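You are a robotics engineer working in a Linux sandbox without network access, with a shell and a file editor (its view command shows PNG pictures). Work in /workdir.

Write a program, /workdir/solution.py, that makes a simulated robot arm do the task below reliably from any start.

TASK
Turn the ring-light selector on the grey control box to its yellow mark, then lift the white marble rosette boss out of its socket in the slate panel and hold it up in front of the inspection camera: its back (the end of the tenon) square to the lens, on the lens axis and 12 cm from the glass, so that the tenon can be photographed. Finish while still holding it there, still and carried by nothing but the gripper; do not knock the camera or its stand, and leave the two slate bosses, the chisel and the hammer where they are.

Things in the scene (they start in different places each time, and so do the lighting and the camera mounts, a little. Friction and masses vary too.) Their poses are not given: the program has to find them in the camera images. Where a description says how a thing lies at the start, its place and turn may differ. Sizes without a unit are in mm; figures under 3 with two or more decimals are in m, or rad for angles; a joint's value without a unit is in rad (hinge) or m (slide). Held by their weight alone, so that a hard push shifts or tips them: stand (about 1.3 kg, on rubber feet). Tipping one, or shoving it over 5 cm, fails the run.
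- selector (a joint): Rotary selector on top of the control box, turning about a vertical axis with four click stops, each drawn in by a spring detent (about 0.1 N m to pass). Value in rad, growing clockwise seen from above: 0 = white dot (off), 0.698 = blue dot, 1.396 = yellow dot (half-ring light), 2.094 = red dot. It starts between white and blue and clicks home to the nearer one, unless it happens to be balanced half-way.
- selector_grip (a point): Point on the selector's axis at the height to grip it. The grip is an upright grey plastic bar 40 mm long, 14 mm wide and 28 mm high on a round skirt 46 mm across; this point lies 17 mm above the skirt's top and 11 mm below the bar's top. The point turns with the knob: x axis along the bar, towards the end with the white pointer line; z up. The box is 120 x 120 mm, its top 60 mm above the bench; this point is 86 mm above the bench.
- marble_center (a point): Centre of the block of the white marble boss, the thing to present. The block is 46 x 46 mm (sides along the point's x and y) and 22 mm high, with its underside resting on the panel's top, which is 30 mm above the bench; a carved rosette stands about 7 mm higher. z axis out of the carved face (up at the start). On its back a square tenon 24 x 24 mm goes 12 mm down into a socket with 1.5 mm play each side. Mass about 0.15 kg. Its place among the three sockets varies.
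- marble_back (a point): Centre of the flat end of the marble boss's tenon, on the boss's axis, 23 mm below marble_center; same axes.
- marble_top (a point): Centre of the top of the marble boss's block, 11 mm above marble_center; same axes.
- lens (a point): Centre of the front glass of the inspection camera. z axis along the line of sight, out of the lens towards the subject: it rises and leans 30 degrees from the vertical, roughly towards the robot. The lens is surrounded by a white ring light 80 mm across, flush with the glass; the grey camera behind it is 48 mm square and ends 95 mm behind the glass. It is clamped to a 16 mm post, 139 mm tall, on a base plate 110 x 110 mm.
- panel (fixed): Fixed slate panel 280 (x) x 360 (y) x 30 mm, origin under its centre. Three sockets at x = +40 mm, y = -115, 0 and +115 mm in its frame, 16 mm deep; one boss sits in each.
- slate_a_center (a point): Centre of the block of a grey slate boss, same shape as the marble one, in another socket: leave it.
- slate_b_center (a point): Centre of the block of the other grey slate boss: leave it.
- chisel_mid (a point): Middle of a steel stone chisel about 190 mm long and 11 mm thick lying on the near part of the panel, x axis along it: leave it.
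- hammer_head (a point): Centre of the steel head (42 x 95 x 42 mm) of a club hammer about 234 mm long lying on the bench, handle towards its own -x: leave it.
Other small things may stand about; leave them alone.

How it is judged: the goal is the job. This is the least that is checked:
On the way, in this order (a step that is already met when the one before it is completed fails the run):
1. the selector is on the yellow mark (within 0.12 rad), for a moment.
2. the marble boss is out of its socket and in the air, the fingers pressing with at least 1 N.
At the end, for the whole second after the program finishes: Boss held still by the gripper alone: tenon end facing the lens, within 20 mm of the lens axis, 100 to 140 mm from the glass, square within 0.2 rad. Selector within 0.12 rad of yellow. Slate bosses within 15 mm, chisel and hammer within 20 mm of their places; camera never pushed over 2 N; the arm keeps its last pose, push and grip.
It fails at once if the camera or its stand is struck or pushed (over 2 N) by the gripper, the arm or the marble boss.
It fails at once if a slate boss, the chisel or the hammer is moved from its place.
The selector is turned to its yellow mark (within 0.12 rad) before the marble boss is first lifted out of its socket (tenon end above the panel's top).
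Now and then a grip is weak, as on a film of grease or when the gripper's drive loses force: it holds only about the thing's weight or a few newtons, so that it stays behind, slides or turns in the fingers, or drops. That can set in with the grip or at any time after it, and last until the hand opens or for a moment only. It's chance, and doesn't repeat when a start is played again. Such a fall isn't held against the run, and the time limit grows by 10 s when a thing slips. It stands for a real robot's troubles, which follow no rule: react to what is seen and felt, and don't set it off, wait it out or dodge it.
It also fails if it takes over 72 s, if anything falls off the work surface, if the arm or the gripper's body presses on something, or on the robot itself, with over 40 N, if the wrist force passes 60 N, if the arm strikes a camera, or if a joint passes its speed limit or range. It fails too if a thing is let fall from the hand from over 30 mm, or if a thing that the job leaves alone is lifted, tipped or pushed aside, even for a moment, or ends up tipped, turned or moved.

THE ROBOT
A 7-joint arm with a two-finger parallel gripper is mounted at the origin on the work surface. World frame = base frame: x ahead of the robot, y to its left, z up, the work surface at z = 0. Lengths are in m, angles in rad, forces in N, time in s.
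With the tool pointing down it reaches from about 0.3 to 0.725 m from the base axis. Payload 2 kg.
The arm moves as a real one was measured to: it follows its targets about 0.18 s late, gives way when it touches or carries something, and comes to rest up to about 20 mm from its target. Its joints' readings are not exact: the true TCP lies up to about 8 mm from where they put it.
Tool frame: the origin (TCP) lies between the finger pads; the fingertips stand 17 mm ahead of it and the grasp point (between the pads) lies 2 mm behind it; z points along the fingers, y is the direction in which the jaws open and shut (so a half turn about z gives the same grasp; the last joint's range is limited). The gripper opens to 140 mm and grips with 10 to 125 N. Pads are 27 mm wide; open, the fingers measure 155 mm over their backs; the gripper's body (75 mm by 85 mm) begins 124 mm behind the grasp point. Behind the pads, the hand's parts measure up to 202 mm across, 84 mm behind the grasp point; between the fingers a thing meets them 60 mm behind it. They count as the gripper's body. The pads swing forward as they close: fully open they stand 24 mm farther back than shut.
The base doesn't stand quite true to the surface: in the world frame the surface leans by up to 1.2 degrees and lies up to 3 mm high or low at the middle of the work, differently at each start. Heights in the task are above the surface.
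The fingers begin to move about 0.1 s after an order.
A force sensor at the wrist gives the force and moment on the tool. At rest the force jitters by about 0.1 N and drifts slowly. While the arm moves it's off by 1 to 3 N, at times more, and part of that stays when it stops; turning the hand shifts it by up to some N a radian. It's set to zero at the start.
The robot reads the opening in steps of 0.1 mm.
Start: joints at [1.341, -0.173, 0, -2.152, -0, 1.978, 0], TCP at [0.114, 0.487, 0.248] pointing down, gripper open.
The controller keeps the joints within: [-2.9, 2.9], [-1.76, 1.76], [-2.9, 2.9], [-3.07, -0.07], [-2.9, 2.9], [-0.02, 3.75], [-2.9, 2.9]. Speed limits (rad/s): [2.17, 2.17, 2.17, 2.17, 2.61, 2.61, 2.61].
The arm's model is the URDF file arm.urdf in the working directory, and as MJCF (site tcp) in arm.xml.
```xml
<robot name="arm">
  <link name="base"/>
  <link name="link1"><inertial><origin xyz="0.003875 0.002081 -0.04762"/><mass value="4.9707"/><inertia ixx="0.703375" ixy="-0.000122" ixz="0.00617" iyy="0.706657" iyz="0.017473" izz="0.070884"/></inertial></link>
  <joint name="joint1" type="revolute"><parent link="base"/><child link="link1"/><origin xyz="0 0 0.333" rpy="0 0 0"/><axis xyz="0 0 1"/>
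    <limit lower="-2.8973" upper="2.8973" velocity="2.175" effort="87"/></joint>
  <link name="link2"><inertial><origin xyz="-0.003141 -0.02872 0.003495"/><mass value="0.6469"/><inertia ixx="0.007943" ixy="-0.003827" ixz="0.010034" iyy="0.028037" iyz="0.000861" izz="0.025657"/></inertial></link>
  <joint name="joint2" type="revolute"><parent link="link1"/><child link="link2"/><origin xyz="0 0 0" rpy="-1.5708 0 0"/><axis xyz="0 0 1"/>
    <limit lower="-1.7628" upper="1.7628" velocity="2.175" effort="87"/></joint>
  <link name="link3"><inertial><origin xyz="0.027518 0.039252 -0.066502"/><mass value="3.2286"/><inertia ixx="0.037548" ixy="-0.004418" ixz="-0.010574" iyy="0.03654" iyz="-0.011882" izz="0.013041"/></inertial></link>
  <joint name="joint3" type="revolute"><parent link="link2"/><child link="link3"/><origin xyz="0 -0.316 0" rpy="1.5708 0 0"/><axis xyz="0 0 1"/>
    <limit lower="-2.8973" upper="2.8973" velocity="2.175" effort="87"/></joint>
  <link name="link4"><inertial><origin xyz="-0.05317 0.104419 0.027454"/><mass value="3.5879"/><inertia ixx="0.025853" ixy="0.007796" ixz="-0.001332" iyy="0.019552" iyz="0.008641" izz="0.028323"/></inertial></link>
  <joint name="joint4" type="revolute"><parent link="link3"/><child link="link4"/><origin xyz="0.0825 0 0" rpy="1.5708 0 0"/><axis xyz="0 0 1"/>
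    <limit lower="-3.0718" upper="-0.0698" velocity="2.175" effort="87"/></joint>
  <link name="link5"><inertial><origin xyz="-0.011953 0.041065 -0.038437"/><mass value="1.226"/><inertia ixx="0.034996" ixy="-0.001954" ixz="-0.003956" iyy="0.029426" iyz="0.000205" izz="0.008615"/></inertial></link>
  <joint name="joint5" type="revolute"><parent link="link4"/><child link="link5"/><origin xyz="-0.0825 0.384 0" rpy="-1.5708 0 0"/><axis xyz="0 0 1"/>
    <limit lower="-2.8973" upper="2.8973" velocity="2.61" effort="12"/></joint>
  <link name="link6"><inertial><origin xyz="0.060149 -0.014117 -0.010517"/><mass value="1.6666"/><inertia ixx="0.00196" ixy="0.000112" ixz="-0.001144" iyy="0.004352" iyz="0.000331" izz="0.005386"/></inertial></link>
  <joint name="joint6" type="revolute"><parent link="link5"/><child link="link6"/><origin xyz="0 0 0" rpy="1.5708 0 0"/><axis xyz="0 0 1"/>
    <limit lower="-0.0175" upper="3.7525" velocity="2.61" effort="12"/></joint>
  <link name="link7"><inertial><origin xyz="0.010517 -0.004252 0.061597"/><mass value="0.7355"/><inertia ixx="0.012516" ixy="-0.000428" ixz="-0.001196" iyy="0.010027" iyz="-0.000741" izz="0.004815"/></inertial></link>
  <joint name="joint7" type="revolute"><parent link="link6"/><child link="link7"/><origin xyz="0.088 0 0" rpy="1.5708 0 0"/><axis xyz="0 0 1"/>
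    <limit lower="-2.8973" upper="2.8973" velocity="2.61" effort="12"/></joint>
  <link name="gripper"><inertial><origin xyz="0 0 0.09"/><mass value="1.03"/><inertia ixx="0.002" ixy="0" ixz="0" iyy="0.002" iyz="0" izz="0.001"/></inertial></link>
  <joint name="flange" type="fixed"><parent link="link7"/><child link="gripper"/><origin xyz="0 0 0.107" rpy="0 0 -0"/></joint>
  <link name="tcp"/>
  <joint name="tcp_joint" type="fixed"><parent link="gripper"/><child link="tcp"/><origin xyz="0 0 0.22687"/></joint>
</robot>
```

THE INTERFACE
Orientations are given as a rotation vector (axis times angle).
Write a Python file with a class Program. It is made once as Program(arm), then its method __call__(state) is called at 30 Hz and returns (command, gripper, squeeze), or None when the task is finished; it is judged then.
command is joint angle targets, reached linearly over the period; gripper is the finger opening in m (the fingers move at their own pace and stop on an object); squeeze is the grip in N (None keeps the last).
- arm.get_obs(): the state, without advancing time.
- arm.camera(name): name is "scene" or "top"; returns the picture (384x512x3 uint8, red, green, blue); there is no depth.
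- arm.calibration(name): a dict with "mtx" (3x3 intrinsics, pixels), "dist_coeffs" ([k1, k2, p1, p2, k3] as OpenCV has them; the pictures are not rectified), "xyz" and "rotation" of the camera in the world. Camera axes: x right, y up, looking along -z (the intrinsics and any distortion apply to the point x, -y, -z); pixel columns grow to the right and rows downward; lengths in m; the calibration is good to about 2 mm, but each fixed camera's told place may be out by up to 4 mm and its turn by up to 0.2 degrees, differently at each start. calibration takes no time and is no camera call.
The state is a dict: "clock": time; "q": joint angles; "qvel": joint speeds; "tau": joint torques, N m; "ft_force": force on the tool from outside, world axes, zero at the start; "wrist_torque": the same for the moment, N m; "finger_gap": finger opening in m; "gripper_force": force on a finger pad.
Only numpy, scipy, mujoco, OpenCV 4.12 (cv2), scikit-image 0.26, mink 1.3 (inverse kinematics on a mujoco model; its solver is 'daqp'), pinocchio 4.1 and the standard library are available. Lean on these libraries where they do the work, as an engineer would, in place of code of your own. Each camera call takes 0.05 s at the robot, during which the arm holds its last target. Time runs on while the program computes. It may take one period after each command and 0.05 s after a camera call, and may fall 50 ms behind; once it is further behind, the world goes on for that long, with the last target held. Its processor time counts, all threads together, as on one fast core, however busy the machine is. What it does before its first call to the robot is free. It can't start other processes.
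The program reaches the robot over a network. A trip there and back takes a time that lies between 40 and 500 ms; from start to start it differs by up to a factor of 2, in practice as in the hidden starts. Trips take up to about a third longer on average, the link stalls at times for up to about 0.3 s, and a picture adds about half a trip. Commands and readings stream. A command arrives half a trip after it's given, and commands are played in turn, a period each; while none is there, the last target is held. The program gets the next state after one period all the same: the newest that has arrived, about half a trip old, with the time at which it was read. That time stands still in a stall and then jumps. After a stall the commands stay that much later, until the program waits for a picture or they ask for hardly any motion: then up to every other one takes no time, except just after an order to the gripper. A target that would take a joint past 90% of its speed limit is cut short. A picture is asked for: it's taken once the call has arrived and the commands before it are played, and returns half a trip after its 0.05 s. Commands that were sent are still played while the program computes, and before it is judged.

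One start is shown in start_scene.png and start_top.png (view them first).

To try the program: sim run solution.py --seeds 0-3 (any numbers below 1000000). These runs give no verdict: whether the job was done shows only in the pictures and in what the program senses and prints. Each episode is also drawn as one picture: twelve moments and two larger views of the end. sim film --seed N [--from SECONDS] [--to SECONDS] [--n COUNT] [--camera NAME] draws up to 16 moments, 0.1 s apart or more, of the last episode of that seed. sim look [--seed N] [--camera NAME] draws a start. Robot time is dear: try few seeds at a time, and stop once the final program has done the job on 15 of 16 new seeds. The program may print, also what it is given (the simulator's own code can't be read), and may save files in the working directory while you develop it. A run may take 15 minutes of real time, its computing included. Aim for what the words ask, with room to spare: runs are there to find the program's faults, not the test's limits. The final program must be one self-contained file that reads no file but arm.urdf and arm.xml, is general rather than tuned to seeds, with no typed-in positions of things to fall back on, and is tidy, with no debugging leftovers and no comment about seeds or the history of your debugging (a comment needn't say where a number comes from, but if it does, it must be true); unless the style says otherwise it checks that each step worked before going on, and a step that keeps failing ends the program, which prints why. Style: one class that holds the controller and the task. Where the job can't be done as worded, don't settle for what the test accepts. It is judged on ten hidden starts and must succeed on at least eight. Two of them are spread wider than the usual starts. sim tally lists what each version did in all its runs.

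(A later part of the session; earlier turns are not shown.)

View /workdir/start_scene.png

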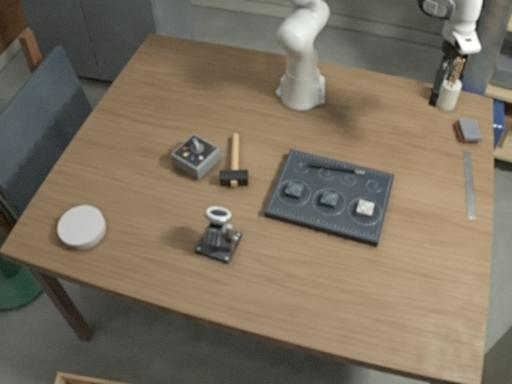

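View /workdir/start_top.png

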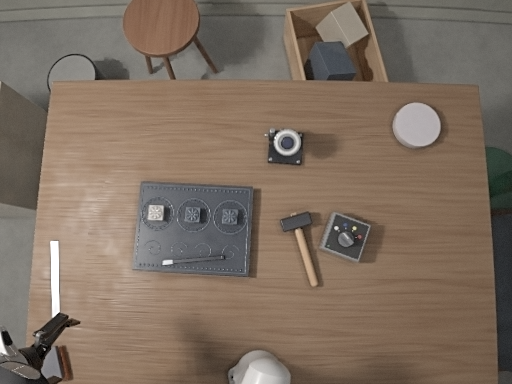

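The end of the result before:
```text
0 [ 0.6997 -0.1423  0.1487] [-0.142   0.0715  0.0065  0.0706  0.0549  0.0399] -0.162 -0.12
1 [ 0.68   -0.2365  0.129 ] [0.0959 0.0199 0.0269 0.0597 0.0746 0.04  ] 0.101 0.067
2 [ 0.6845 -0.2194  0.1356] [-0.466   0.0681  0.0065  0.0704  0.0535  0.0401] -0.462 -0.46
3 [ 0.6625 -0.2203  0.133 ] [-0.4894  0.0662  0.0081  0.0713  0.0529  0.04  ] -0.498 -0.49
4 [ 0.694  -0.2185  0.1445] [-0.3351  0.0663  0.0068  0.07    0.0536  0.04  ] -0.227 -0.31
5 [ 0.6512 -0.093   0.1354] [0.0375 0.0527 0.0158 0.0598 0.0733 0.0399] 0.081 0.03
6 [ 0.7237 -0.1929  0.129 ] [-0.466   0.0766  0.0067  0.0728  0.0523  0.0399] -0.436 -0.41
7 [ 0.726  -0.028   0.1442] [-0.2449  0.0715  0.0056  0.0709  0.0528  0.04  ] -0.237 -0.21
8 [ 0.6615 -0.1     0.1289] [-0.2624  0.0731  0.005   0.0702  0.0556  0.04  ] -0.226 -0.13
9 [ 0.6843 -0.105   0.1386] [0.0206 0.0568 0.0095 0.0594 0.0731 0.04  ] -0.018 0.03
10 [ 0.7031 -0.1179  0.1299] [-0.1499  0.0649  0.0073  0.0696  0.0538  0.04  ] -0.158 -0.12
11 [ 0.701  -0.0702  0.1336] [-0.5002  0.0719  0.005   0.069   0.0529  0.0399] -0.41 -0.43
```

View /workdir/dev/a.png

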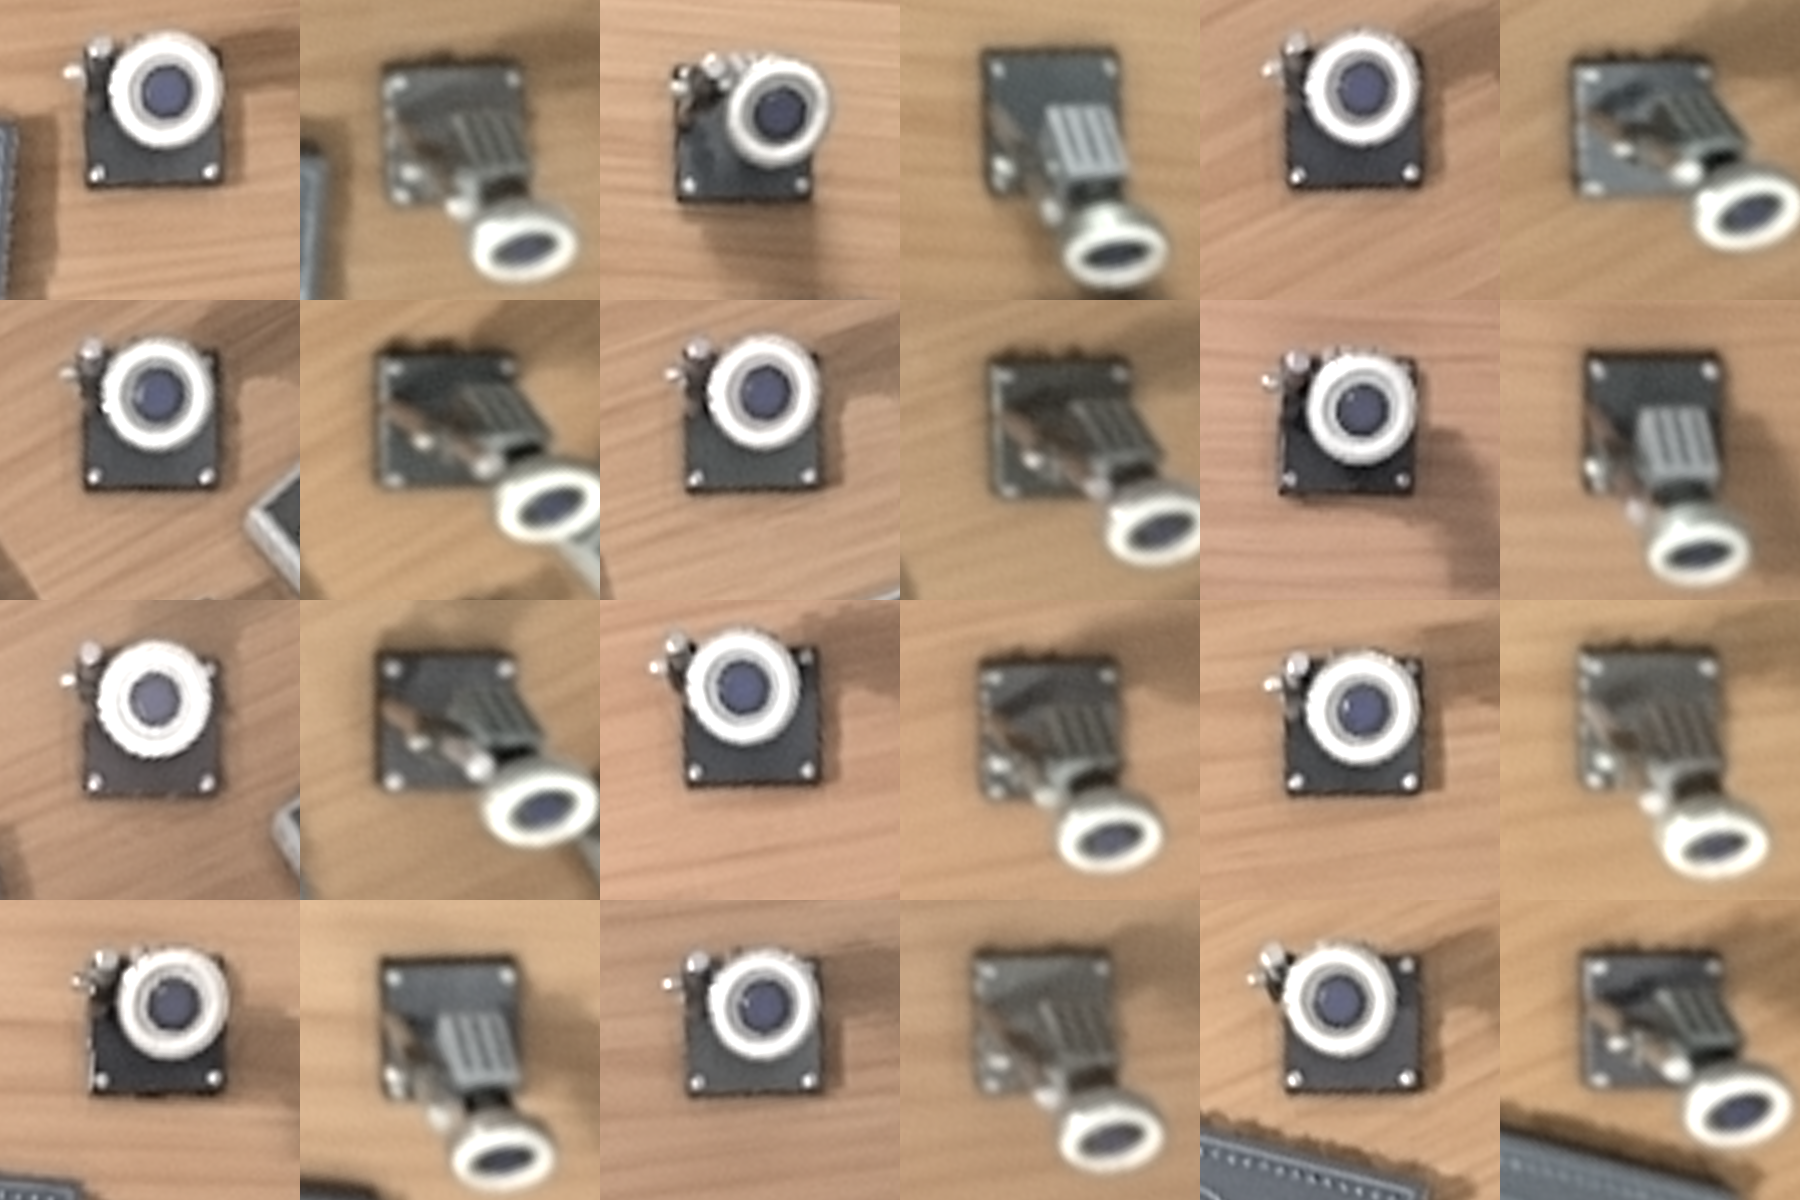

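```bash
cd /workdir; cat > dev/ident.py <<'E'
import pickle, numpy as np, mujoco, mink
from scipy.spatial.transform import Rotation as Rot
class Program:
    def __init__(s, arm):
        s.arm=arm;s.m=mujoco.MjModel.from_xml_path('arm.xml');s.c=mink.Configuration(s.m)
        s.task=mink.FrameTask('tcp','site',1,.3,lm_damping=1e-3);s.post=mink.PostureTask(s.m,1e-3);s.post.set_target(np.array([0,0,0,-2,0,2,0.]))
        s.log=[];s.g=s.run();s.gap=.075;s.b=np.zeros(7);s.ph=0;s.ims=[]
    def fk(s,q):
        s.c.update(q);return s.c.get_transform_frame_to_world('tcp','site').as_matrix()
    def ik(s,T,q,n=30):
        s.c.update(q);s.task.set_target(mink.SE3.from_matrix(T))
        for i in range(n): s.c.integrate_inplace(mink.solve_ik(s.c,[s.task,s.post],1,'daqp',damping=1e-5),1)
        return s.c.q.copy()
    def __call__(s,st):
        s.st=st
        try: next(s.g)
        except StopIteration:
            pickle.dump((s.log,s.ims),open('/workdir/data/ident.pkl','wb'));return None
        s.log.append(dict(st,cmd=s.q+s.b,nom=s.q.copy(),ph=s.ph,gap=s.gap));return s.q+s.b,s.gap,40
    def mv(s,q,t):
        q0=s.q;n=int(t*30);s.ph+=1
        for i in range(1,n+1):
            u=i/n;s.q=q0+(q-q0)*u**3*(10-15*u+6*u*u);yield
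    def hold(s,t,k=0):
        s.ph+=1
        for i in range(int(t*30)):
            s.b=s.b+k/30*(s.q-s.st['q']);yield
    def run(s):
        s.q=s.st['q'].copy();T=s.fk(s.q);print(T.round(3))
        T=np.diag([1,-1,-1,1.]);T[:3,3]=[.35,.3,.2]
        yield from s.mv(s.ik(T,s.q),1.5);yield from s.hold(1);yield from s.hold(2,2)
        T[2,3]=.05;s.gap=0
        yield from s.mv(s.ik(T,s.q),1.5);yield from s.hold(1);yield from s.hold(1.5,2)
        s.ims.append([s.arm.camera(n) for n in('top','scene')])
        f0=s.st['ft_force'];s.ph+=1
        while s.st['ft_force'][2]-f0[2]<12 and T[2,3]>-.03:
            T[2,3]-=.015/30;s.q=s.ik(T,s.q,2);yield
        yield from s.hold(.7)
        T[2,3]=.04;s.gap=.07
        yield from s.mv(s.ik(T,s.q),1);yield from s.hold(1)
        T[:3,:3]=Rot.from_rotvec([0,0,-1.4]).as_matrix()@T[:3,:3]
        yield from s.mv(s.ik(T,s.q),2);yield from s.hold(1)
E
sim run dev/ident.py --seeds 4; cat > dev/show.py <<'E'
import pickle,sys,numpy as np,mujoco
from scipy.spatial.transform import Rotation as Rot
np.set_printoptions(precision=1,suppress=True,linewidth=200,floatmode='fixed',sign=' ')
m=mujoco.MjModel.from_xml_path('/workdir/arm.xml');d=mujoco.MjData(m)
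def fk(q):
    d.qpos[:]=q;mujoco.mj_kinematics(m,d);return d.site_xpos[0].copy(),d.site_xmat[0].reshape(3,3).copy()
if __name__=='__main__':
  L=pickle.load(open(sys.argv[1],'rb'))[0]
  a,b,k=[float(x) for x in sys.argv[2:5]]
  for l in [l for l in L if a<=l['clock']<=b][::int(k)]:
    p,R=fk(l['q']);pn,Rn=fk(l['nom']);pc,_=fk(l['cmd'])
    print(f"{l['clock']:.2f}",l['ph'],'p',p*1e3,'e',(p-pn)*1e3,'b',(pc-pn)*1e3,'r',Rot.from_matrix(R@Rn.T).as_rotvec()*1e2,'F',l['ft_force'],'Mz %.2f'%l['wrist_torque'][2],'g %.1f %.0f'%(l['finger_gap']*1e3,l['gripper_force']),*([(l['nom']-l['q'])*1e3] if len(sys.argv)>5 else []))
E
python dev/show.py data/ident.pkl 0 99 5 1
```

```text
seed 4: ran (18.45 s)
  peaks (forces smoothed over 0.04 s; joint_speed as a share of its limit): {'wrist_N': 23.68, 'joint_speed': 0.58}
  printed:
    [[ 0.228  0.974 -0.002  0.114]
     [ 0.974 -0.228 -0.007  0.486]
     [-0.007 -0.    -1.     0.245]
     [ 0.     0.     0.     1.   ]]
seed 4 drawn, picture: /workdir/pics/film_13_4.png
1 run
0.00 1 p [ 113.7  486.2  244.6] e [-0.0  0.0  0.0] b [ 0.0  0.0  0.0] r [-0.0 -0.0  0.0] F [ 0.0  0.0  0.0] Mz 0.01 g 140.1 0 [-0.1 -0.0  0.0 -0.0  0.0  0.0  0.1]
0.12 1 p [ 113.7  486.2  244.6] e [-5.5  2.0  0.7] b [ 0.0  0.0  0.0] r [-0.1 -0.1  2.5] F [ 0.1  0.0  0.0] Mz 0.00 g 140.1 0 [-19.3  -2.0   6.9  -4.0   2.1   2.4  11.9]
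0.30 1 p [ 113.8  485.9  243.0] e [-27.7  10.6   1.9] b [ 0.0  0.0  0.0] r [-0.6 -0.2 12.9] F [ 0.1 -0.2  0.0] Mz 0.01 g 103.1 0 [-98.2 -13.3  34.8 -20.3  10.6  12.2  60.9]
0.47 1 p [ 122.0  482.5  240.7] e [-59.6  26.7   5.1] b [ 0.0  0.0  0.0] r [-1.3 -0.2 29.2] F [-1.3  1.8  0.0] Mz 0.02 g 75.1 0 [-225.1  -30.4   84.0  -47.8   26.4   30.4  137.8]
0.63 1 p [ 151.2  471.9  236.7] e [-80.5  47.5   9.1] b [ 0.0  0.0  0.0] r [-2.1 -0.3 43.1] F [-1.4  0.9  0.2] Mz 0.01 g 74.9 0 [-329.6  -50.5  124.6  -78.6   45.7   49.1  202.6]
0.80 1 p [ 197.8  451.8  228.7] e [-82.4  67.5  10.3] b [ 0.0  0.0  0.0] r [-2.1  0.6 50.3] F [ 0.8  1.7  1.8] Mz 0.01 g 74.9 0 [-376.9  -71.6  145.5 -101.1   54.1   56.1  240.8]
0.97 1 p [ 251.8  418.5  218.7] e [-65.9  74.2   9.1] b [ 0.0  0.0  0.0] r [-1.5  1.7 48.5] F [ 0.4  1.6 -1.5] Mz -0.01 g 74.9 0 [-355.0  -83.3  143.0 -106.4   53.5   53.7  239.6]
1.13 1 p [ 299.9  376.0  209.4] e [-40.2  61.1   6.3] b [ 0.0  0.0  0.0] r [-0.8  2.3 38.3] F [ 1.6  3.0 -0.2] Mz -0.03 g 74.9 0 [-271.8  -79.2  118.2  -92.2   46.0   44.4  198.1]
1.27 1 p [ 329.2  341.2  202.6] e [-19.8  39.6   2.2] b [ 0.0  0.0  0.0] r [-0.7  2.4 26.1] F [ 1.3  1.5 -0.2] Mz -0.05 g 74.9 0 [-177.8  -68.1   86.6  -70.5   36.6   33.3  143.6]
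1.47 2 p [ 349.6  309.2  195.8] e [-0.4  9.2 -4.2] b [ 0.0  0.0  0.0] r [-1.0  2.3  9.9] F [ 1.5  1.3 -1.4] Mz -0.04 g 74.9 0 [-58.8 -51.1  42.9 -39.3  24.0  17.7  66.8]
1.63 2 p [ 353.1  300.6  193.5] e [ 3.1  0.6 -6.5] b [ 0.0  0.0  0.0] r [-1.2  2.2  4.3] F [ 0.4  1.6 -0.2] Mz -0.03 g 74.9 0 [-23.0 -42.9  25.2 -26.5  19.2  11.8  32.1]
1.80 2 p [ 352.0  300.6  193.4] e [ 2.0  0.6 -6.6] b [ 0.0  0.0  0.0] r [-1.3  2.0  2.8] F [ 0.6  2.3 -0.0] Mz -0.02 g 74.9 0 [-18.0 -38.5  18.0 -22.4  17.9  10.3  16.4]
1.95 2 p [ 351.2  301.3  193.7] e [ 1.2  1.3 -6.3] b [ 0.0  0.0  0.0] r [-1.3  1.9  2.6] F [ 0.1  2.6  0.1] Mz -0.02 g 74.9 0 [-18.0 -36.7  15.4 -21.6  17.7  10.2  11.9]
2.13 2 p [ 351.2  301.3  193.8] e [ 1.2  1.3 -6.2] b [ 0.0  0.0  0.0] r [-1.3  1.8  2.5] F [ 0.3  2.6 -0.0] Mz -0.03 g 74.9 0 [-17.8 -36.4  15.3 -21.4  17.7  10.1  11.3]
2.28 2 p [ 351.2  301.2  193.7] e [ 1.2  1.2 -6.3] b [ 0.0  0.0  0.0] r [-1.3  1.8  2.5] F [ 0.2  2.7 -0.1] Mz -0.03 g 74.9 0 [-17.7 -36.4  15.3 -21.2  17.7  10.0  11.3]
2.47 3 p [ 351.2  301.2  193.7] e [ 1.2  1.2 -6.3] b [-0.1 -0.1  0.4] r [-1.3  1.8  2.5] F [ 0.2  2.8 -0.1] Mz -0.03 g 74.9 0 [-17.6 -36.4  15.3 -21.2  17.7  10.0  11.3]
2.63 3 p [ 351.2  301.2  193.7] e [ 1.2  1.2 -6.3] b [-0.5 -0.6  2.4] r [-1.3  1.8  2.5] F [ 0.3  2.7 -0.1] Mz -0.03 g 74.9 0 [-17.6 -36.4  15.3 -21.2  17.6  10.0  11.3]
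2.80 3 p [ 351.3  301.5  194.2] e [ 1.3  1.5 -5.8] b [-0.8 -1.1  4.3] r [-1.1  1.7  2.1] F [ 0.3  2.6 -0.0] Mz -0.03 g 74.9 0 [-15.7 -34.1  13.9 -19.8  14.9   8.2   9.5]
2.97 3 p [ 351.2  301.3  195.9] e [ 1.2  1.3 -4.1] b [-1.2 -1.7  5.8] r [-0.7  1.3  1.4] F [ 0.4  3.2 -0.1] Mz -0.02 g 74.9 0 [-10.3 -25.1   9.7 -14.9   9.5   5.6   6.6]
3.12 3 p [ 350.7  300.8  198.1] e [ 0.7  0.8 -1.9] b [-1.5 -2.1  6.6] r [-0.3  0.7  0.7] F [ 0.4  3.0  0.2] Mz -0.02 g 74.9 0 [ -5.3 -13.3   5.2  -8.5   4.7   3.5   3.6]
3.30 3 p [ 350.0  300.0  200.0] e [ 0.0  0.0 -0.0] b [-1.6 -2.2  6.8] r [-0.1  0.1  0.2] F [ 0.8  2.6  0.4] Mz -0.03 g 74.9 0 [-1.3 -1.7  1.2 -1.7  1.0  1.5  0.8]
3.47 3 p [ 349.5  299.4  200.8] e [-0.5 -0.6  0.8] b [-1.5 -2.1  6.7] r [ 0.0 -0.2 -0.1] F [ 1.1  2.4 -0.2] Mz -0.01 g 74.9 0 [ 0.9  5.1 -1.0  3.0 -0.8 -0.1 -0.8]
3.63 3 p [ 349.4  299.1  200.8] e [-0.6 -0.9  0.8] b [-1.3 -1.8  6.4] r [ 0.0 -0.3 -0.3] F [ 1.1  2.5 -0.1] Mz -0.02 g 74.9 0 [ 1.7  7.4 -1.8  5.1 -1.4 -1.2 -1.4]
3.80 3 p [ 349.4  299.0  200.6] e [-0.6 -1.0  0.6] b [-1.1 -1.5  6.2] r [ 0.0 -0.3 -0.3] F [ 0.7  2.7 -0.1] Mz -0.02 g 74.9 0 [ 1.9  7.4 -1.9  5.6 -1.4 -1.7 -1.5]
3.97 3 p [ 349.4  299.0  200.6] e [-0.6 -1.0  0.6] b [-0.9 -1.2  6.0] r [ 0.0 -0.3 -0.3] F [ 0.8  2.8 -0.1] Mz -0.02 g 74.9 0 [ 1.9  7.4 -1.8  5.7 -1.4 -1.7 -1.5]
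3.97 3 p [ 349.4  299.0  200.6] e [-0.6 -1.0  0.6] b [-0.7 -0.8  5.8] r [ 0.0 -0.3 -0.3] F [ 0.8  2.8 -0.1] Mz -0.02 g 74.9 0 [ 1.9  7.4 -1.8  5.7 -1.4 -1.7 -1.5]
4.30 3 p [ 349.4  299.0  200.6] e [-0.6 -1.0  0.6] b [-0.5 -0.5  5.6] r [ 0.0 -0.3 -0.3] F [ 0.7  2.8 -0.1] Mz -0.02 g 74.9 0 [ 1.9  7.4 -1.9  5.7 -1.4 -1.7 -1.5]
4.47 4 p [ 349.4  299.0  200.6] e [-0.6 -1.0  0.7] b [-0.4 -0.2  5.5] r [ 0.0 -0.3 -0.3] F [ 0.8  2.8 -0.2] Mz -0.02 g 74.9 0 [ 1.9  7.4 -1.9  5.6 -1.4 -1.7 -1.4]
4.63 4 p [ 349.4  299.0  200.6] e [-1.3 -1.1  3.6] b [-0.3 -0.2  5.5] r [ 0.1 -0.3 -0.2] F [ 0.9  2.8  0.1] Mz -0.03 g 74.9 0 [ 2.3 12.6 -1.8  2.6 -3.5  6.4  0.2]
4.80 4 p [ 349.4  299.0  200.6] e [-3.8 -1.3 15.7] b [-0.1 -0.3  5.7] r [ 0.2 -0.2 -0.0] F [ 0.7  2.6 -0.1] Mz -0.02 g 74.9 0 [  3.6  34.0  -1.8 -10.1 -12.0  39.3   7.0]
4.96 4 p [ 349.4  299.0  200.6] e [-7.3 -1.5 38.1] b [ 0.3 -0.4  6.1] r [ 0.5 -0.1  0.2] F [ 0.7  2.9  0.1] Mz -0.02 g 42.2 0 [  6.1  73.7  -1.6 -33.7 -28.0 100.6  19.5]
5.12 4 p [ 350.1  299.0  198.7] e [-8.9 -1.6 65.8] b [ 0.8 -0.5  6.5] r [ 0.8 -0.3  0.3] F [ 0.4  3.0 -0.1] Mz -0.02 g 1.5 0 [  9.5 126.3  -1.5 -58.9 -49.2 172.0  36.2]
5.29 4 p [ 351.8  299.2  188.3] e [-6.6 -1.3 86.4] b [ 1.3 -0.6  6.9] r [ 1.3 -0.8 -0.1] F [ 0.4  2.7  1.1] Mz -0.02 g 0.0 0 [ 13.0 172.2  -1.8 -71.6 -71.7 221.3  52.3]
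5.47 4 p [ 354.2  300.9  164.3] e [-1.1  0.6 88.7] b [ 1.8 -0.6  7.2] r [ 1.9 -0.7 -1.0] F [-0.2  2.3 -0.0] Mz -0.02 g 0.0 0 [ 16.1 182.5  -3.4 -69.5 -89.9 225.3  61.1]
5.63 4 p [ 356.8  300.6  133.2] e [  4.8   0.5  75.0] b [ 2.2 -0.6  7.4] r [ 1.7 -0.7 -1.7] F [ 1.3  2.9  0.2] Mz -0.02 g 0.0 0 [ 18.2 158.4  -5.0 -56.5 -86.2 190.3  57.9]
5.80 4 p [ 356.6  299.6  101.5] e [ 6.4 -0.4 50.6] b [ 2.3 -0.6  7.5] r [ 1.5 -0.5 -1.9] F [ 1.1  2.4  0.6] Mz -0.02 g 0.0 0 [ 19.1 111.6  -6.7 -34.2 -70.7 126.6  47.0]
5.95 5 p [ 354.2  299.0   78.0] e [ 4.2 -1.0 28.0] b [ 2.3 -0.6  7.5] r [ 1.5 -0.1 -1.8] F [ 0.2  2.0 -1.1] Mz -0.02 g 0.0 0 [ 19.2  66.9  -8.4 -12.8 -55.5  65.8  36.0]
6.13 5 p [ 350.9  298.5   60.2] e [ 0.9 -1.5 10.2] b [ 2.3 -0.6  7.5] r [ 1.6  0.4 -1.7] F [ 0.4  2.7 -1.2] Mz -0.02 g 0.0 0 [ 19.2  31.0 -10.1   4.2 -43.6  17.7  27.2]
6.30 5 p [ 349.7  298.5   54.7] e [-0.3 -1.5  4.7] b [ 2.3 -0.6  7.5] r [ 1.7  0.6 -1.6] F [ 0.3  2.3 -0.0] Mz -0.01 g 0.0 0 [ 19.2  19.5 -10.7   9.0 -40.2   3.3  24.6]
6.47 5 p [ 349.7  298.8   54.6] e [-0.3 -1.2  4.6] b [ 2.3 -0.6  7.5] r [ 1.7  0.5 -1.6] F [ 0.3  2.2  0.1] Mz -0.02 g 0.0 0 [ 19.2  19.1 -11.0   9.1 -40.1   2.1  24.5]
6.63 5 p [ 349.7  298.8   54.6] e [-0.3 -1.2  4.6] b [ 2.3 -0.6  7.5] r [ 1.7  0.5 -1.6] F [ 0.3  2.0  0.5] Mz -0.02 g 0.0 0 [ 19.2  19.1 -11.2   9.1 -40.1   1.9  24.4]
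6.80 5 p [ 349.7  298.8   54.6] e [-0.3 -1.2  4.6] b [ 2.3 -0.6  7.5] r [ 1.7  0.5 -1.6] F [ 0.4  2.2  0.5] Mz -0.02 g 0.0 0 [ 19.2  19.2 -11.2   9.1 -40.1   1.9  24.4]
6.97 6 p [ 349.7  298.9   54.6] e [-0.3 -1.1  4.6] b [ 2.3 -0.5  7.2] r [ 1.7  0.5 -1.6] F [ 0.4  2.2  0.4] Mz -0.01 g 0.0 0 [ 19.2  19.1 -11.2   9.1 -40.1   1.9  24.4]
7.13 6 p [ 349.7  298.8   54.6] e [-0.3 -1.2  4.6] b [ 2.4 -0.0  5.7] r [ 1.7  0.5 -1.6] F [ 0.4  2.0  0.5] Mz -0.02 g 0.0 0 [ 19.2  19.1 -11.2   9.1 -40.1   1.9  24.4]
7.30 6 p [ 349.9  298.6   54.6] e [-0.1 -1.4  4.6] b [ 2.5  0.5  4.1] r [ 1.4  0.3 -1.3] F [ 1.1  2.2  0.4] Mz -0.03 g 0.0 0 [ 17.9  19.1 -11.2   9.1 -33.1   1.9  20.2]
7.47 6 p [ 349.4  298.9   54.3] e [-0.6 -1.1  4.3] b [ 2.6  0.9  2.6] r [ 0.8 -0.1 -0.8] F [ 0.7  2.6 -0.2] Mz -0.01 g 0.0 0 [ 13.6  18.5 -11.2   9.1 -20.9   1.9  11.2]
7.62 6 p [ 348.4  299.3   53.1] e [-1.6 -0.7  3.1] b [ 3.0  1.2  1.4] r [ 0.3 -0.3 -0.4] F [ 0.7  2.6 -0.2] Mz -0.02 g 0.0 0 [  9.5  15.3 -11.2   9.1 -10.7   0.8   3.5]
7.80 6 p [ 347.6  299.6   51.2] e [-2.5 -0.4  1.2] b [ 3.7  1.4  0.8] r [ 0.0 -0.3  0.0] F [ 1.1  2.6 -0.4] Mz -0.02 g 0.0 0 [  6.9  10.3 -11.2   9.1  -3.1  -1.8  -1.5]
7.96 6 p [ 347.2  299.6   49.7] e [-2.8 -0.4 -0.3] b [ 4.6  1.5  0.7] r [-0.1 -0.2  0.2] F [ 0.4  3.2 -0.1] Mz -0.02 g 0.0 0 [  6.2   6.4 -11.1   9.1   0.3  -4.1  -3.1]
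8.13 6 p [ 347.2  299.2   48.7] e [-2.8 -0.8 -1.3] b [ 5.6  1.6  1.0] r [-0.2 -0.2  0.2] F [ 0.7  2.7 -0.4] Mz -0.02 g 0.0 0 [ 4.9  3.8 -8.8  9.1  1.6 -5.5 -3.2]
8.29 6 p [ 347.7  298.7   48.5] e [-2.4 -1.3 -1.5] b [ 6.5  1.9  1.5] r [-0.2 -0.1  0.1] F [ 0.6  2.9  0.0] Mz -0.03 g 0.0 0 [ 3.1  3.2 -5.5  9.1  1.8 -5.9 -3.2]
8.46 7 p [ 348.1  298.3   48.5] e [-1.9 -1.7 -1.0] b [ 7.0  2.3  1.9] r [-0.2 -0.1 -0.1] F [ 0.3  2.9 -0.0] Mz -0.03 g 0.0 0 [ 1.9  4.5 -3.2  8.8  1.1 -4.7 -2.6]
8.96 7 p [ 349.1  298.6   49.1] e [-0.9 -1.4  2.1] b [ 7.0  2.3  1.8] r [-0.1 -0.3 -0.2] F [ 0.5  2.1 -0.0] Mz -0.02 g 0.0 0 [ 3.0 10.7 -3.5  6.2 -2.7  2.2  0.1]
9.12 7 p [ 349.1  298.6   48.5] e [-0.9 -1.4  4.0] b [ 7.0  2.4  1.8] r [-0.1 -0.2 -0.1] F [ 0.5  2.2  0.4] Mz -0.02 g 0.0 0 [ 4.2 15.3 -5.1  5.2 -5.6  7.9  2.8]
9.29 7 p [ 349.2  298.8   46.4] e [-0.8 -1.2  4.4] b [ 7.0  2.4  1.8] r [-0.1 -0.2  0.1] F [ 0.5  2.3 -0.0] Mz -0.02 g 0.0 0 [ 4.4 15.7 -5.2  4.2 -6.4  9.3  5.1]
9.46 7 p [ 349.4  298.9   43.6] e [-0.6 -1.1  4.1] b [ 7.0  2.4  1.7] r [-0.0 -0.1  0.1] F [ 0.5  2.2  0.6] Mz -0.01 g 0.0 0 [ 4.6 14.2 -5.2  3.3 -6.4  9.3  5.7]
9.62 7 p [ 349.5  299.1   41.1] e [-0.5 -0.9  4.1] b [ 7.0  2.4  1.7] r [-0.0 -0.1  0.1] F [ 0.6  2.1  0.2] Mz -0.02 g 0.0 0 [ 4.9 13.5 -5.5  2.4 -6.5  9.8  6.0]
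9.79 7 p [ 349.6  299.3   38.6] e [-0.4 -0.7  4.1] b [ 6.9  2.4  1.6] r [-0.0 -0.1  0.1] F [ 0.8  2.0  0.1] Mz -0.02 g 0.0 0 [ 5.0 12.9 -5.6  1.6 -6.5 10.2  6.0]
9.96 7 p [ 349.7  299.4   36.3] e [-0.3 -0.6  4.3] b [ 6.9  2.5  1.6] r [-0.0 -0.1  0.1] F [ 0.4  2.1  0.1] Mz -0.02 g 0.0 0 [ 5.2 12.7 -5.8  0.9 -6.6 10.8  6.0]
10.12 7 p [ 349.8  299.6   33.8] e [-0.2 -0.4  4.3] b [ 6.9  2.5  1.6] r [-0.0 -0.0  0.1] F [ 0.3  2.6  0.2] Mz -0.02 g 0.0 0 [ 5.3 12.3 -6.1  0.2 -6.6 11.2  6.1]
10.29 7 p [ 349.9  299.7   31.3] e [-0.1 -0.3  4.3] b [ 6.9  2.5  1.5] r [-0.0 -0.0  0.1] F [-0.0  2.4  0.3] Mz -0.02 g 0.0 0 [ 5.5 11.9 -6.2 -0.4 -6.6 11.6  6.1]
10.46 7 p [ 350.1  299.9   28.9] e [ 0.0 -0.1  4.4] b [ 6.9  2.5  1.5] r [-0.0 -0.0  0.1] F [ 0.2  2.4  0.2] Mz -0.02 g 0.0 0 [ 5.7 11.5 -6.5 -0.9 -6.6 11.9  6.2]
10.62 7 p [ 350.1  300.0   26.5] e [ 0.1 -0.0  4.5] b [ 6.9  2.5  1.4] r [-0.0  0.0  0.1] F [ 0.3  2.7 -0.0] Mz -0.02 g 0.0 0 [ 6.1 11.5 -6.9 -1.4 -6.8 12.5  6.3]
10.78 7 p [ 350.2  300.1   24.1] e [ 0.2  0.1  4.6] b [ 6.9  2.5  1.4] r [-0.0  0.0  0.1] F [-1.1  1.3  5.6] Mz -0.03 g 0.0 4 [ 6.4 11.5 -7.3 -1.9 -6.9 13.1  6.5]
10.96 7 p [ 350.4  300.3   24.1] e [ 0.4  0.3  7.1] b [ 6.8  2.5  1.4] r [-0.1 -0.1  0.1] F [-1.4  1.6  6.7] Mz -0.02 g 0.0 3 [ 5.8 17.8 -8.1 -2.5 -7.8 19.1  5.6]
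11.12 7 p [ 350.3  300.3   24.1] e [ 0.3  0.3  9.6] b [ 6.8  2.5  1.3] r [-0.2 -0.2  0.1] F [-2.0  1.2  8.3] Mz -0.03 g 0.0 4 [ 5.3 24.5 -9.1 -2.8 -8.8 25.8  5.3]
11.29 7 p [ 350.3  300.4   24.0] e [  0.3   0.4  12.0] b [ 6.8  2.6  1.3] r [-0.3 -0.3  0.1] F [-2.9  1.2 11.4] Mz -0.03 g 0.0 6 [  5.0  31.1 -10.1  -3.1 -10.0  32.5   5.1]
11.46 8 p [ 350.3  300.4   24.0] e [  0.3   0.4  12.5] b [ 6.8  2.6  1.3] r [-0.5 -0.4  0.1] F [-3.7  0.7 14.5] Mz -0.03 g 0.0 7 [ 1.2 32.5 -7.2 -3.2 -8.5 33.8  2.9]
11.62 8 p [ 350.3  300.4   24.0] e [  0.3   0.4  12.5] b [ 6.8  2.6  1.3] r [-0.5 -0.5  0.1] F [-4.2  0.3 16.3] Mz -0.04 g 0.0 8 [-2.6 32.5 -4.0 -3.2 -6.7 33.8  0.8]
11.79 8 p [ 350.3  300.4   24.0] e [  0.3   0.4  12.5] b [ 6.8  2.6  1.3] r [-0.5 -0.5  0.1] F [-4.4  0.1 16.8] Mz -0.04 g 0.0 8 [-3.4 32.5 -3.2 -3.2 -6.6 33.8  0.6]
11.96 8 p [ 350.3  300.4   24.0] e [  0.3   0.5  12.5] b [ 6.8  2.6  1.3] r [-0.5 -0.5  0.1] F [-4.4  0.2 16.9] Mz -0.03 g 0.0 8 [-3.5 32.5 -3.1 -3.2 -6.6 33.8  0.6]
12.12 9 p [ 350.3  300.5   24.0] e [  0.3   0.5  12.3] b [ 6.8  2.6  1.3] r [-0.5 -0.5  0.1] F [-4.3  0.2 16.8] Mz -0.03 g 0.0 8 [-3.8 31.8 -2.8 -3.2 -6.2 33.1  0.3]
12.29 9 p [ 351.0  300.6   24.2] e [ 0.9  0.6  9.2] b [ 6.8  2.5  1.3] r [-0.5 -0.7  0.2] F [-1.6  0.3 11.8] Mz -0.01 g 9.8 6 [-7.9 23.4  2.6 -2.5 -0.1 22.4 -3.4]
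12.46 9 p [ 353.0  290.6   22.8] e [ 2.7 -9.6  0.5] b [ 6.9  2.5  1.4] r [-2.0 -0.4 -0.1] F [ 0.6 -0.6  0.0] Mz -0.06 g 51.6 0 [-17.0   6.2  28.3   2.3  25.7  13.3 -11.5]
12.62 9 p [ 354.6  293.6   20.3] e [  4.3  -6.5 -10.7] b [ 6.9  2.4  1.6] r [-1.2 -0.8 -0.0] F [ 0.4  2.5  0.4] Mz -0.03 g 70.0 0 [-28.5 -26.1  41.3   3.7  39.2 -27.4 -21.2]
12.79 9 p [ 353.6  296.7   20.9] e [  3.5  -3.4 -16.6] b [ 7.0  2.4  1.7] r [-1.0 -1.0  0.6] F [ 0.5  2.2 -0.0] Mz -0.01 g 70.0 0 [-36.8 -43.4  44.9   3.6  49.4 -45.8 -28.5]
12.96 9 p [ 355.0  301.5   23.7] e [  5.0   1.5 -16.3] b [ 7.0  2.4  1.7] r [-0.4 -1.4  0.9] F [ 0.1  2.5 -0.2] Mz -0.02 g 70.0 0 [-39.2 -48.7  42.3  -2.2  50.4 -52.3 -31.2]
13.12 10 p [ 356.6  303.9   27.8] e [  6.6   3.9 -12.2] b [ 7.0  2.4  1.7] r [ 0.1 -1.8  0.6] F [ 0.6  2.6 -0.4] Mz -0.03 g 70.0 0 [-34.8 -41.5  35.9  -5.4  45.3 -48.0 -31.3]
13.29 10 p [ 357.1  303.8   30.6] e [ 7.1  3.8 -9.4] b [ 7.0  2.4  1.7] r [ 0.1 -2.0  0.5] F [ 0.7  3.0 -0.1] Mz -0.03 g 70.0 0 [-32.4 -34.2  33.3  -5.6  43.4 -42.6 -31.3]
13.46 10 p [ 357.2  303.8   31.1] e [ 7.2  3.8 -8.9] b [ 7.0  2.4  1.7] r [ 0.1 -2.1  0.4] F [ 0.6  2.8 -0.0] Mz -0.02 g 70.0 0 [-32.1 -33.1  32.9  -5.6  43.2 -41.7 -31.3]
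13.62 10 p [ 357.2  303.8   31.1] e [ 7.2  3.8 -8.9] b [ 7.0  2.4  1.7] r [ 0.1 -2.1  0.4] F [ 0.6  2.8 -0.1] Mz -0.02 g 70.0 0 [-32.0 -33.0  32.9  -5.6  43.2 -41.6 -31.3]
13.79 10 p [ 357.2  303.7   31.1] e [ 7.2  3.7 -8.9] b [ 7.0  2.4  1.7] r [ 0.1 -2.1  0.4] F [ 0.6  2.7 -0.1] Mz -0.02 g 70.0 0 [-32.0 -33.0  32.9  -5.6  43.2 -41.6 -31.3]
13.96 10 p [ 357.2  303.7   31.1] e [ 7.2  3.7 -8.9] b [ 7.0  2.4  1.7] r [ 0.1 -2.1  0.4] F [ 0.6  2.8 -0.1] Mz -0.02 g 70.0 0 [-31.9 -33.1  32.8  -5.6  43.2 -41.6 -31.3]
14.12 11 p [ 357.2  303.7   31.1] e [ 7.2  3.7 -8.9] b [ 7.0  2.4  1.7] r [ 0.1 -2.1  0.6] F [ 0.4  2.7 -0.0] Mz -0.02 g 70.0 0 [-31.9 -33.1  32.8  -5.6  43.2 -41.6 -29.6]
14.28 11 p [ 357.2  303.7   31.1] e [ 7.2  3.7 -8.9] b [ 7.0  2.4  1.7] r [ 0.0 -2.1  3.1] F [ 0.7  2.7  0.1] Mz -0.02 g 70.0 0 [-31.5 -33.1  32.4  -5.6  43.3 -41.6  -4.4]
14.45 11 p [ 357.2  303.8   31.1] e [ 7.2  3.8 -8.9] b [ 7.0  2.4  1.7] r [ 0.0 -2.0 10.2] F [ 0.6  2.5  0.0] Mz -0.02 g 70.0 0 [-30.0 -33.1  31.2  -5.6  41.7 -41.6  68.4]
14.62 11 p [ 357.3  303.6   31.1] e [ 7.3  3.6 -8.9] b [ 7.0  2.4  1.7] r [-0.0 -2.0 19.6] F [ 0.4  2.9  0.4] Mz -0.02 g 70.0 0 [-27.2 -33.1  29.1  -5.6  40.3 -41.6 164.3]
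14.78 11 p [ 357.3  303.6   31.1] e [ 7.3  3.6 -8.9] b [ 7.0  2.4  1.7] r [-0.1 -2.0 29.4] F [ 0.5  2.0 -0.4] Mz -0.01 g 70.0 0 [-24.2 -33.1  26.1  -5.6  40.5 -41.6 261.5]
14.95 11 p [ 357.3  303.6   31.1] e [ 7.3  3.6 -8.9] b [ 7.0  2.4  1.7] r [-0.2 -1.9 36.7] F [ 0.5  2.8 -0.4] Mz -0.01 g 70.0 0 [-20.7 -33.1  22.6  -5.6  40.7 -41.4 334.9]
15.12 11 p [ 357.2  303.5   31.0] e [ 7.2  3.5 -9.0] b [ 7.0  2.4  1.7] r [-0.2 -1.9 39.6] F [ 1.6  3.5 -0.7] Mz -0.03 g 70.0 0 [-17.1 -33.2  19.0  -5.6  40.9 -41.1 363.4]
15.29 11 p [ 357.1  303.4   31.0] e [ 7.1  3.4 -9.0] b [ 7.0  2.4  1.7] r [-0.3 -1.9 39.2] F [ 1.4  3.1  0.6] Mz -0.03 g 70.0 0 [-13.7 -33.2  15.6  -5.6  41.1 -40.6 359.2]
15.44 11 p [ 357.0  303.3   30.9] e [ 7.0  3.3 -9.1] b [ 7.0  2.4  1.7] r [-0.3 -1.8 36.8] F [ 1.6  3.4  0.5] Mz -0.05 g 70.0 0 [-10.9 -33.2  12.8  -5.6  41.2 -40.1 335.5]
15.62 11 p [ 356.8  303.1   30.9] e [ 6.8  3.1 -9.1] b [ 7.0  2.3  1.7] r [-0.2 -1.8 27.1] F [ 1.6  2.9 -0.2] Mz -0.05 g 70.0 0 [ -8.9 -33.3  10.9  -5.6  41.3 -39.4 238.1]
15.79 11 p [ 356.7  303.0   30.8] e [ 6.7  3.0 -9.2] b [ 7.0  2.3  1.7] r [-0.2 -1.8 17.7] F [ 2.2  2.8  0.1] Mz -0.05 g 70.0 0 [ -7.8 -33.3   9.8  -5.6  41.4 -38.9 144.5]
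15.96 11 p [ 356.6  302.9   30.8] e [ 6.6  2.9 -9.2] b [ 7.0  2.3  1.7] r [-0.1 -1.7  9.0] F [ 2.7  3.0 -0.8] Mz -0.06 g 70.0 0 [ -7.6 -33.3   9.5  -5.6  41.4 -38.5  56.8]
16.12 12 p [ 356.5  302.9   30.8] e [ 6.5  2.9 -9.2] b [ 7.0  2.3  1.7] r [-0.1 -1.7  3.6] F [ 2.7  3.0 -0.6] Mz -0.07 g 70.0 0 [ -7.5 -33.3   9.5  -5.6  41.4 -38.3   2.9]
16.29 12 p [ 356.5  302.9   30.8] e [ 6.5  2.9 -9.2] b [ 7.0  2.3  1.7] r [-0.1 -1.7  1.9] F [ 2.0  2.4 -0.5] Mz -0.03 g 70.0 0 [ -7.5 -33.3   9.5  -5.6  41.4 -38.2 -13.7]
16.46 12 p [ 356.5  302.9   30.8] e [ 6.5  2.9 -9.2] b [ 7.0  2.3  1.7] r [-0.1 -1.7  1.5] F [ 2.3  2.5 -0.3] Mz -0.05 g 70.0 0 [ -7.5 -33.3   9.5  -5.6  41.3 -38.2 -17.5]
16.62 12 p [ 356.5  302.9   30.8] e [ 6.5  2.9 -9.2] b [ 7.0  2.3  1.7] r [-0.1 -1.7  1.5] F [ 2.7  2.6 -0.2] Mz -0.04 g 70.0 0 [ -7.5 -33.3   9.5  -5.6  41.2 -38.2 -18.2]
16.79 12 p [ 356.5  302.9   30.8] e [ 6.5  2.9 -9.3] b [ 7.0  2.3  1.7] r [-0.1 -1.7  1.4] F [ 2.4  2.8 -0.2] Mz -0.04 g 70.0 0 [ -7.5 -33.3   9.5  -5.6  41.2 -38.2 -18.3]
16.95 12 p [ 356.5  302.9   30.8] e [ 6.5  2.9 -9.2] b [ 7.0  2.3  1.7] r [-0.1 -1.7  1.4] F [ 2.5  2.7 -0.1] Mz -0.05 g 70.0 0 [ -7.6 -33.3   9.5  -5.6  41.2 -38.2 -18.3]
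```

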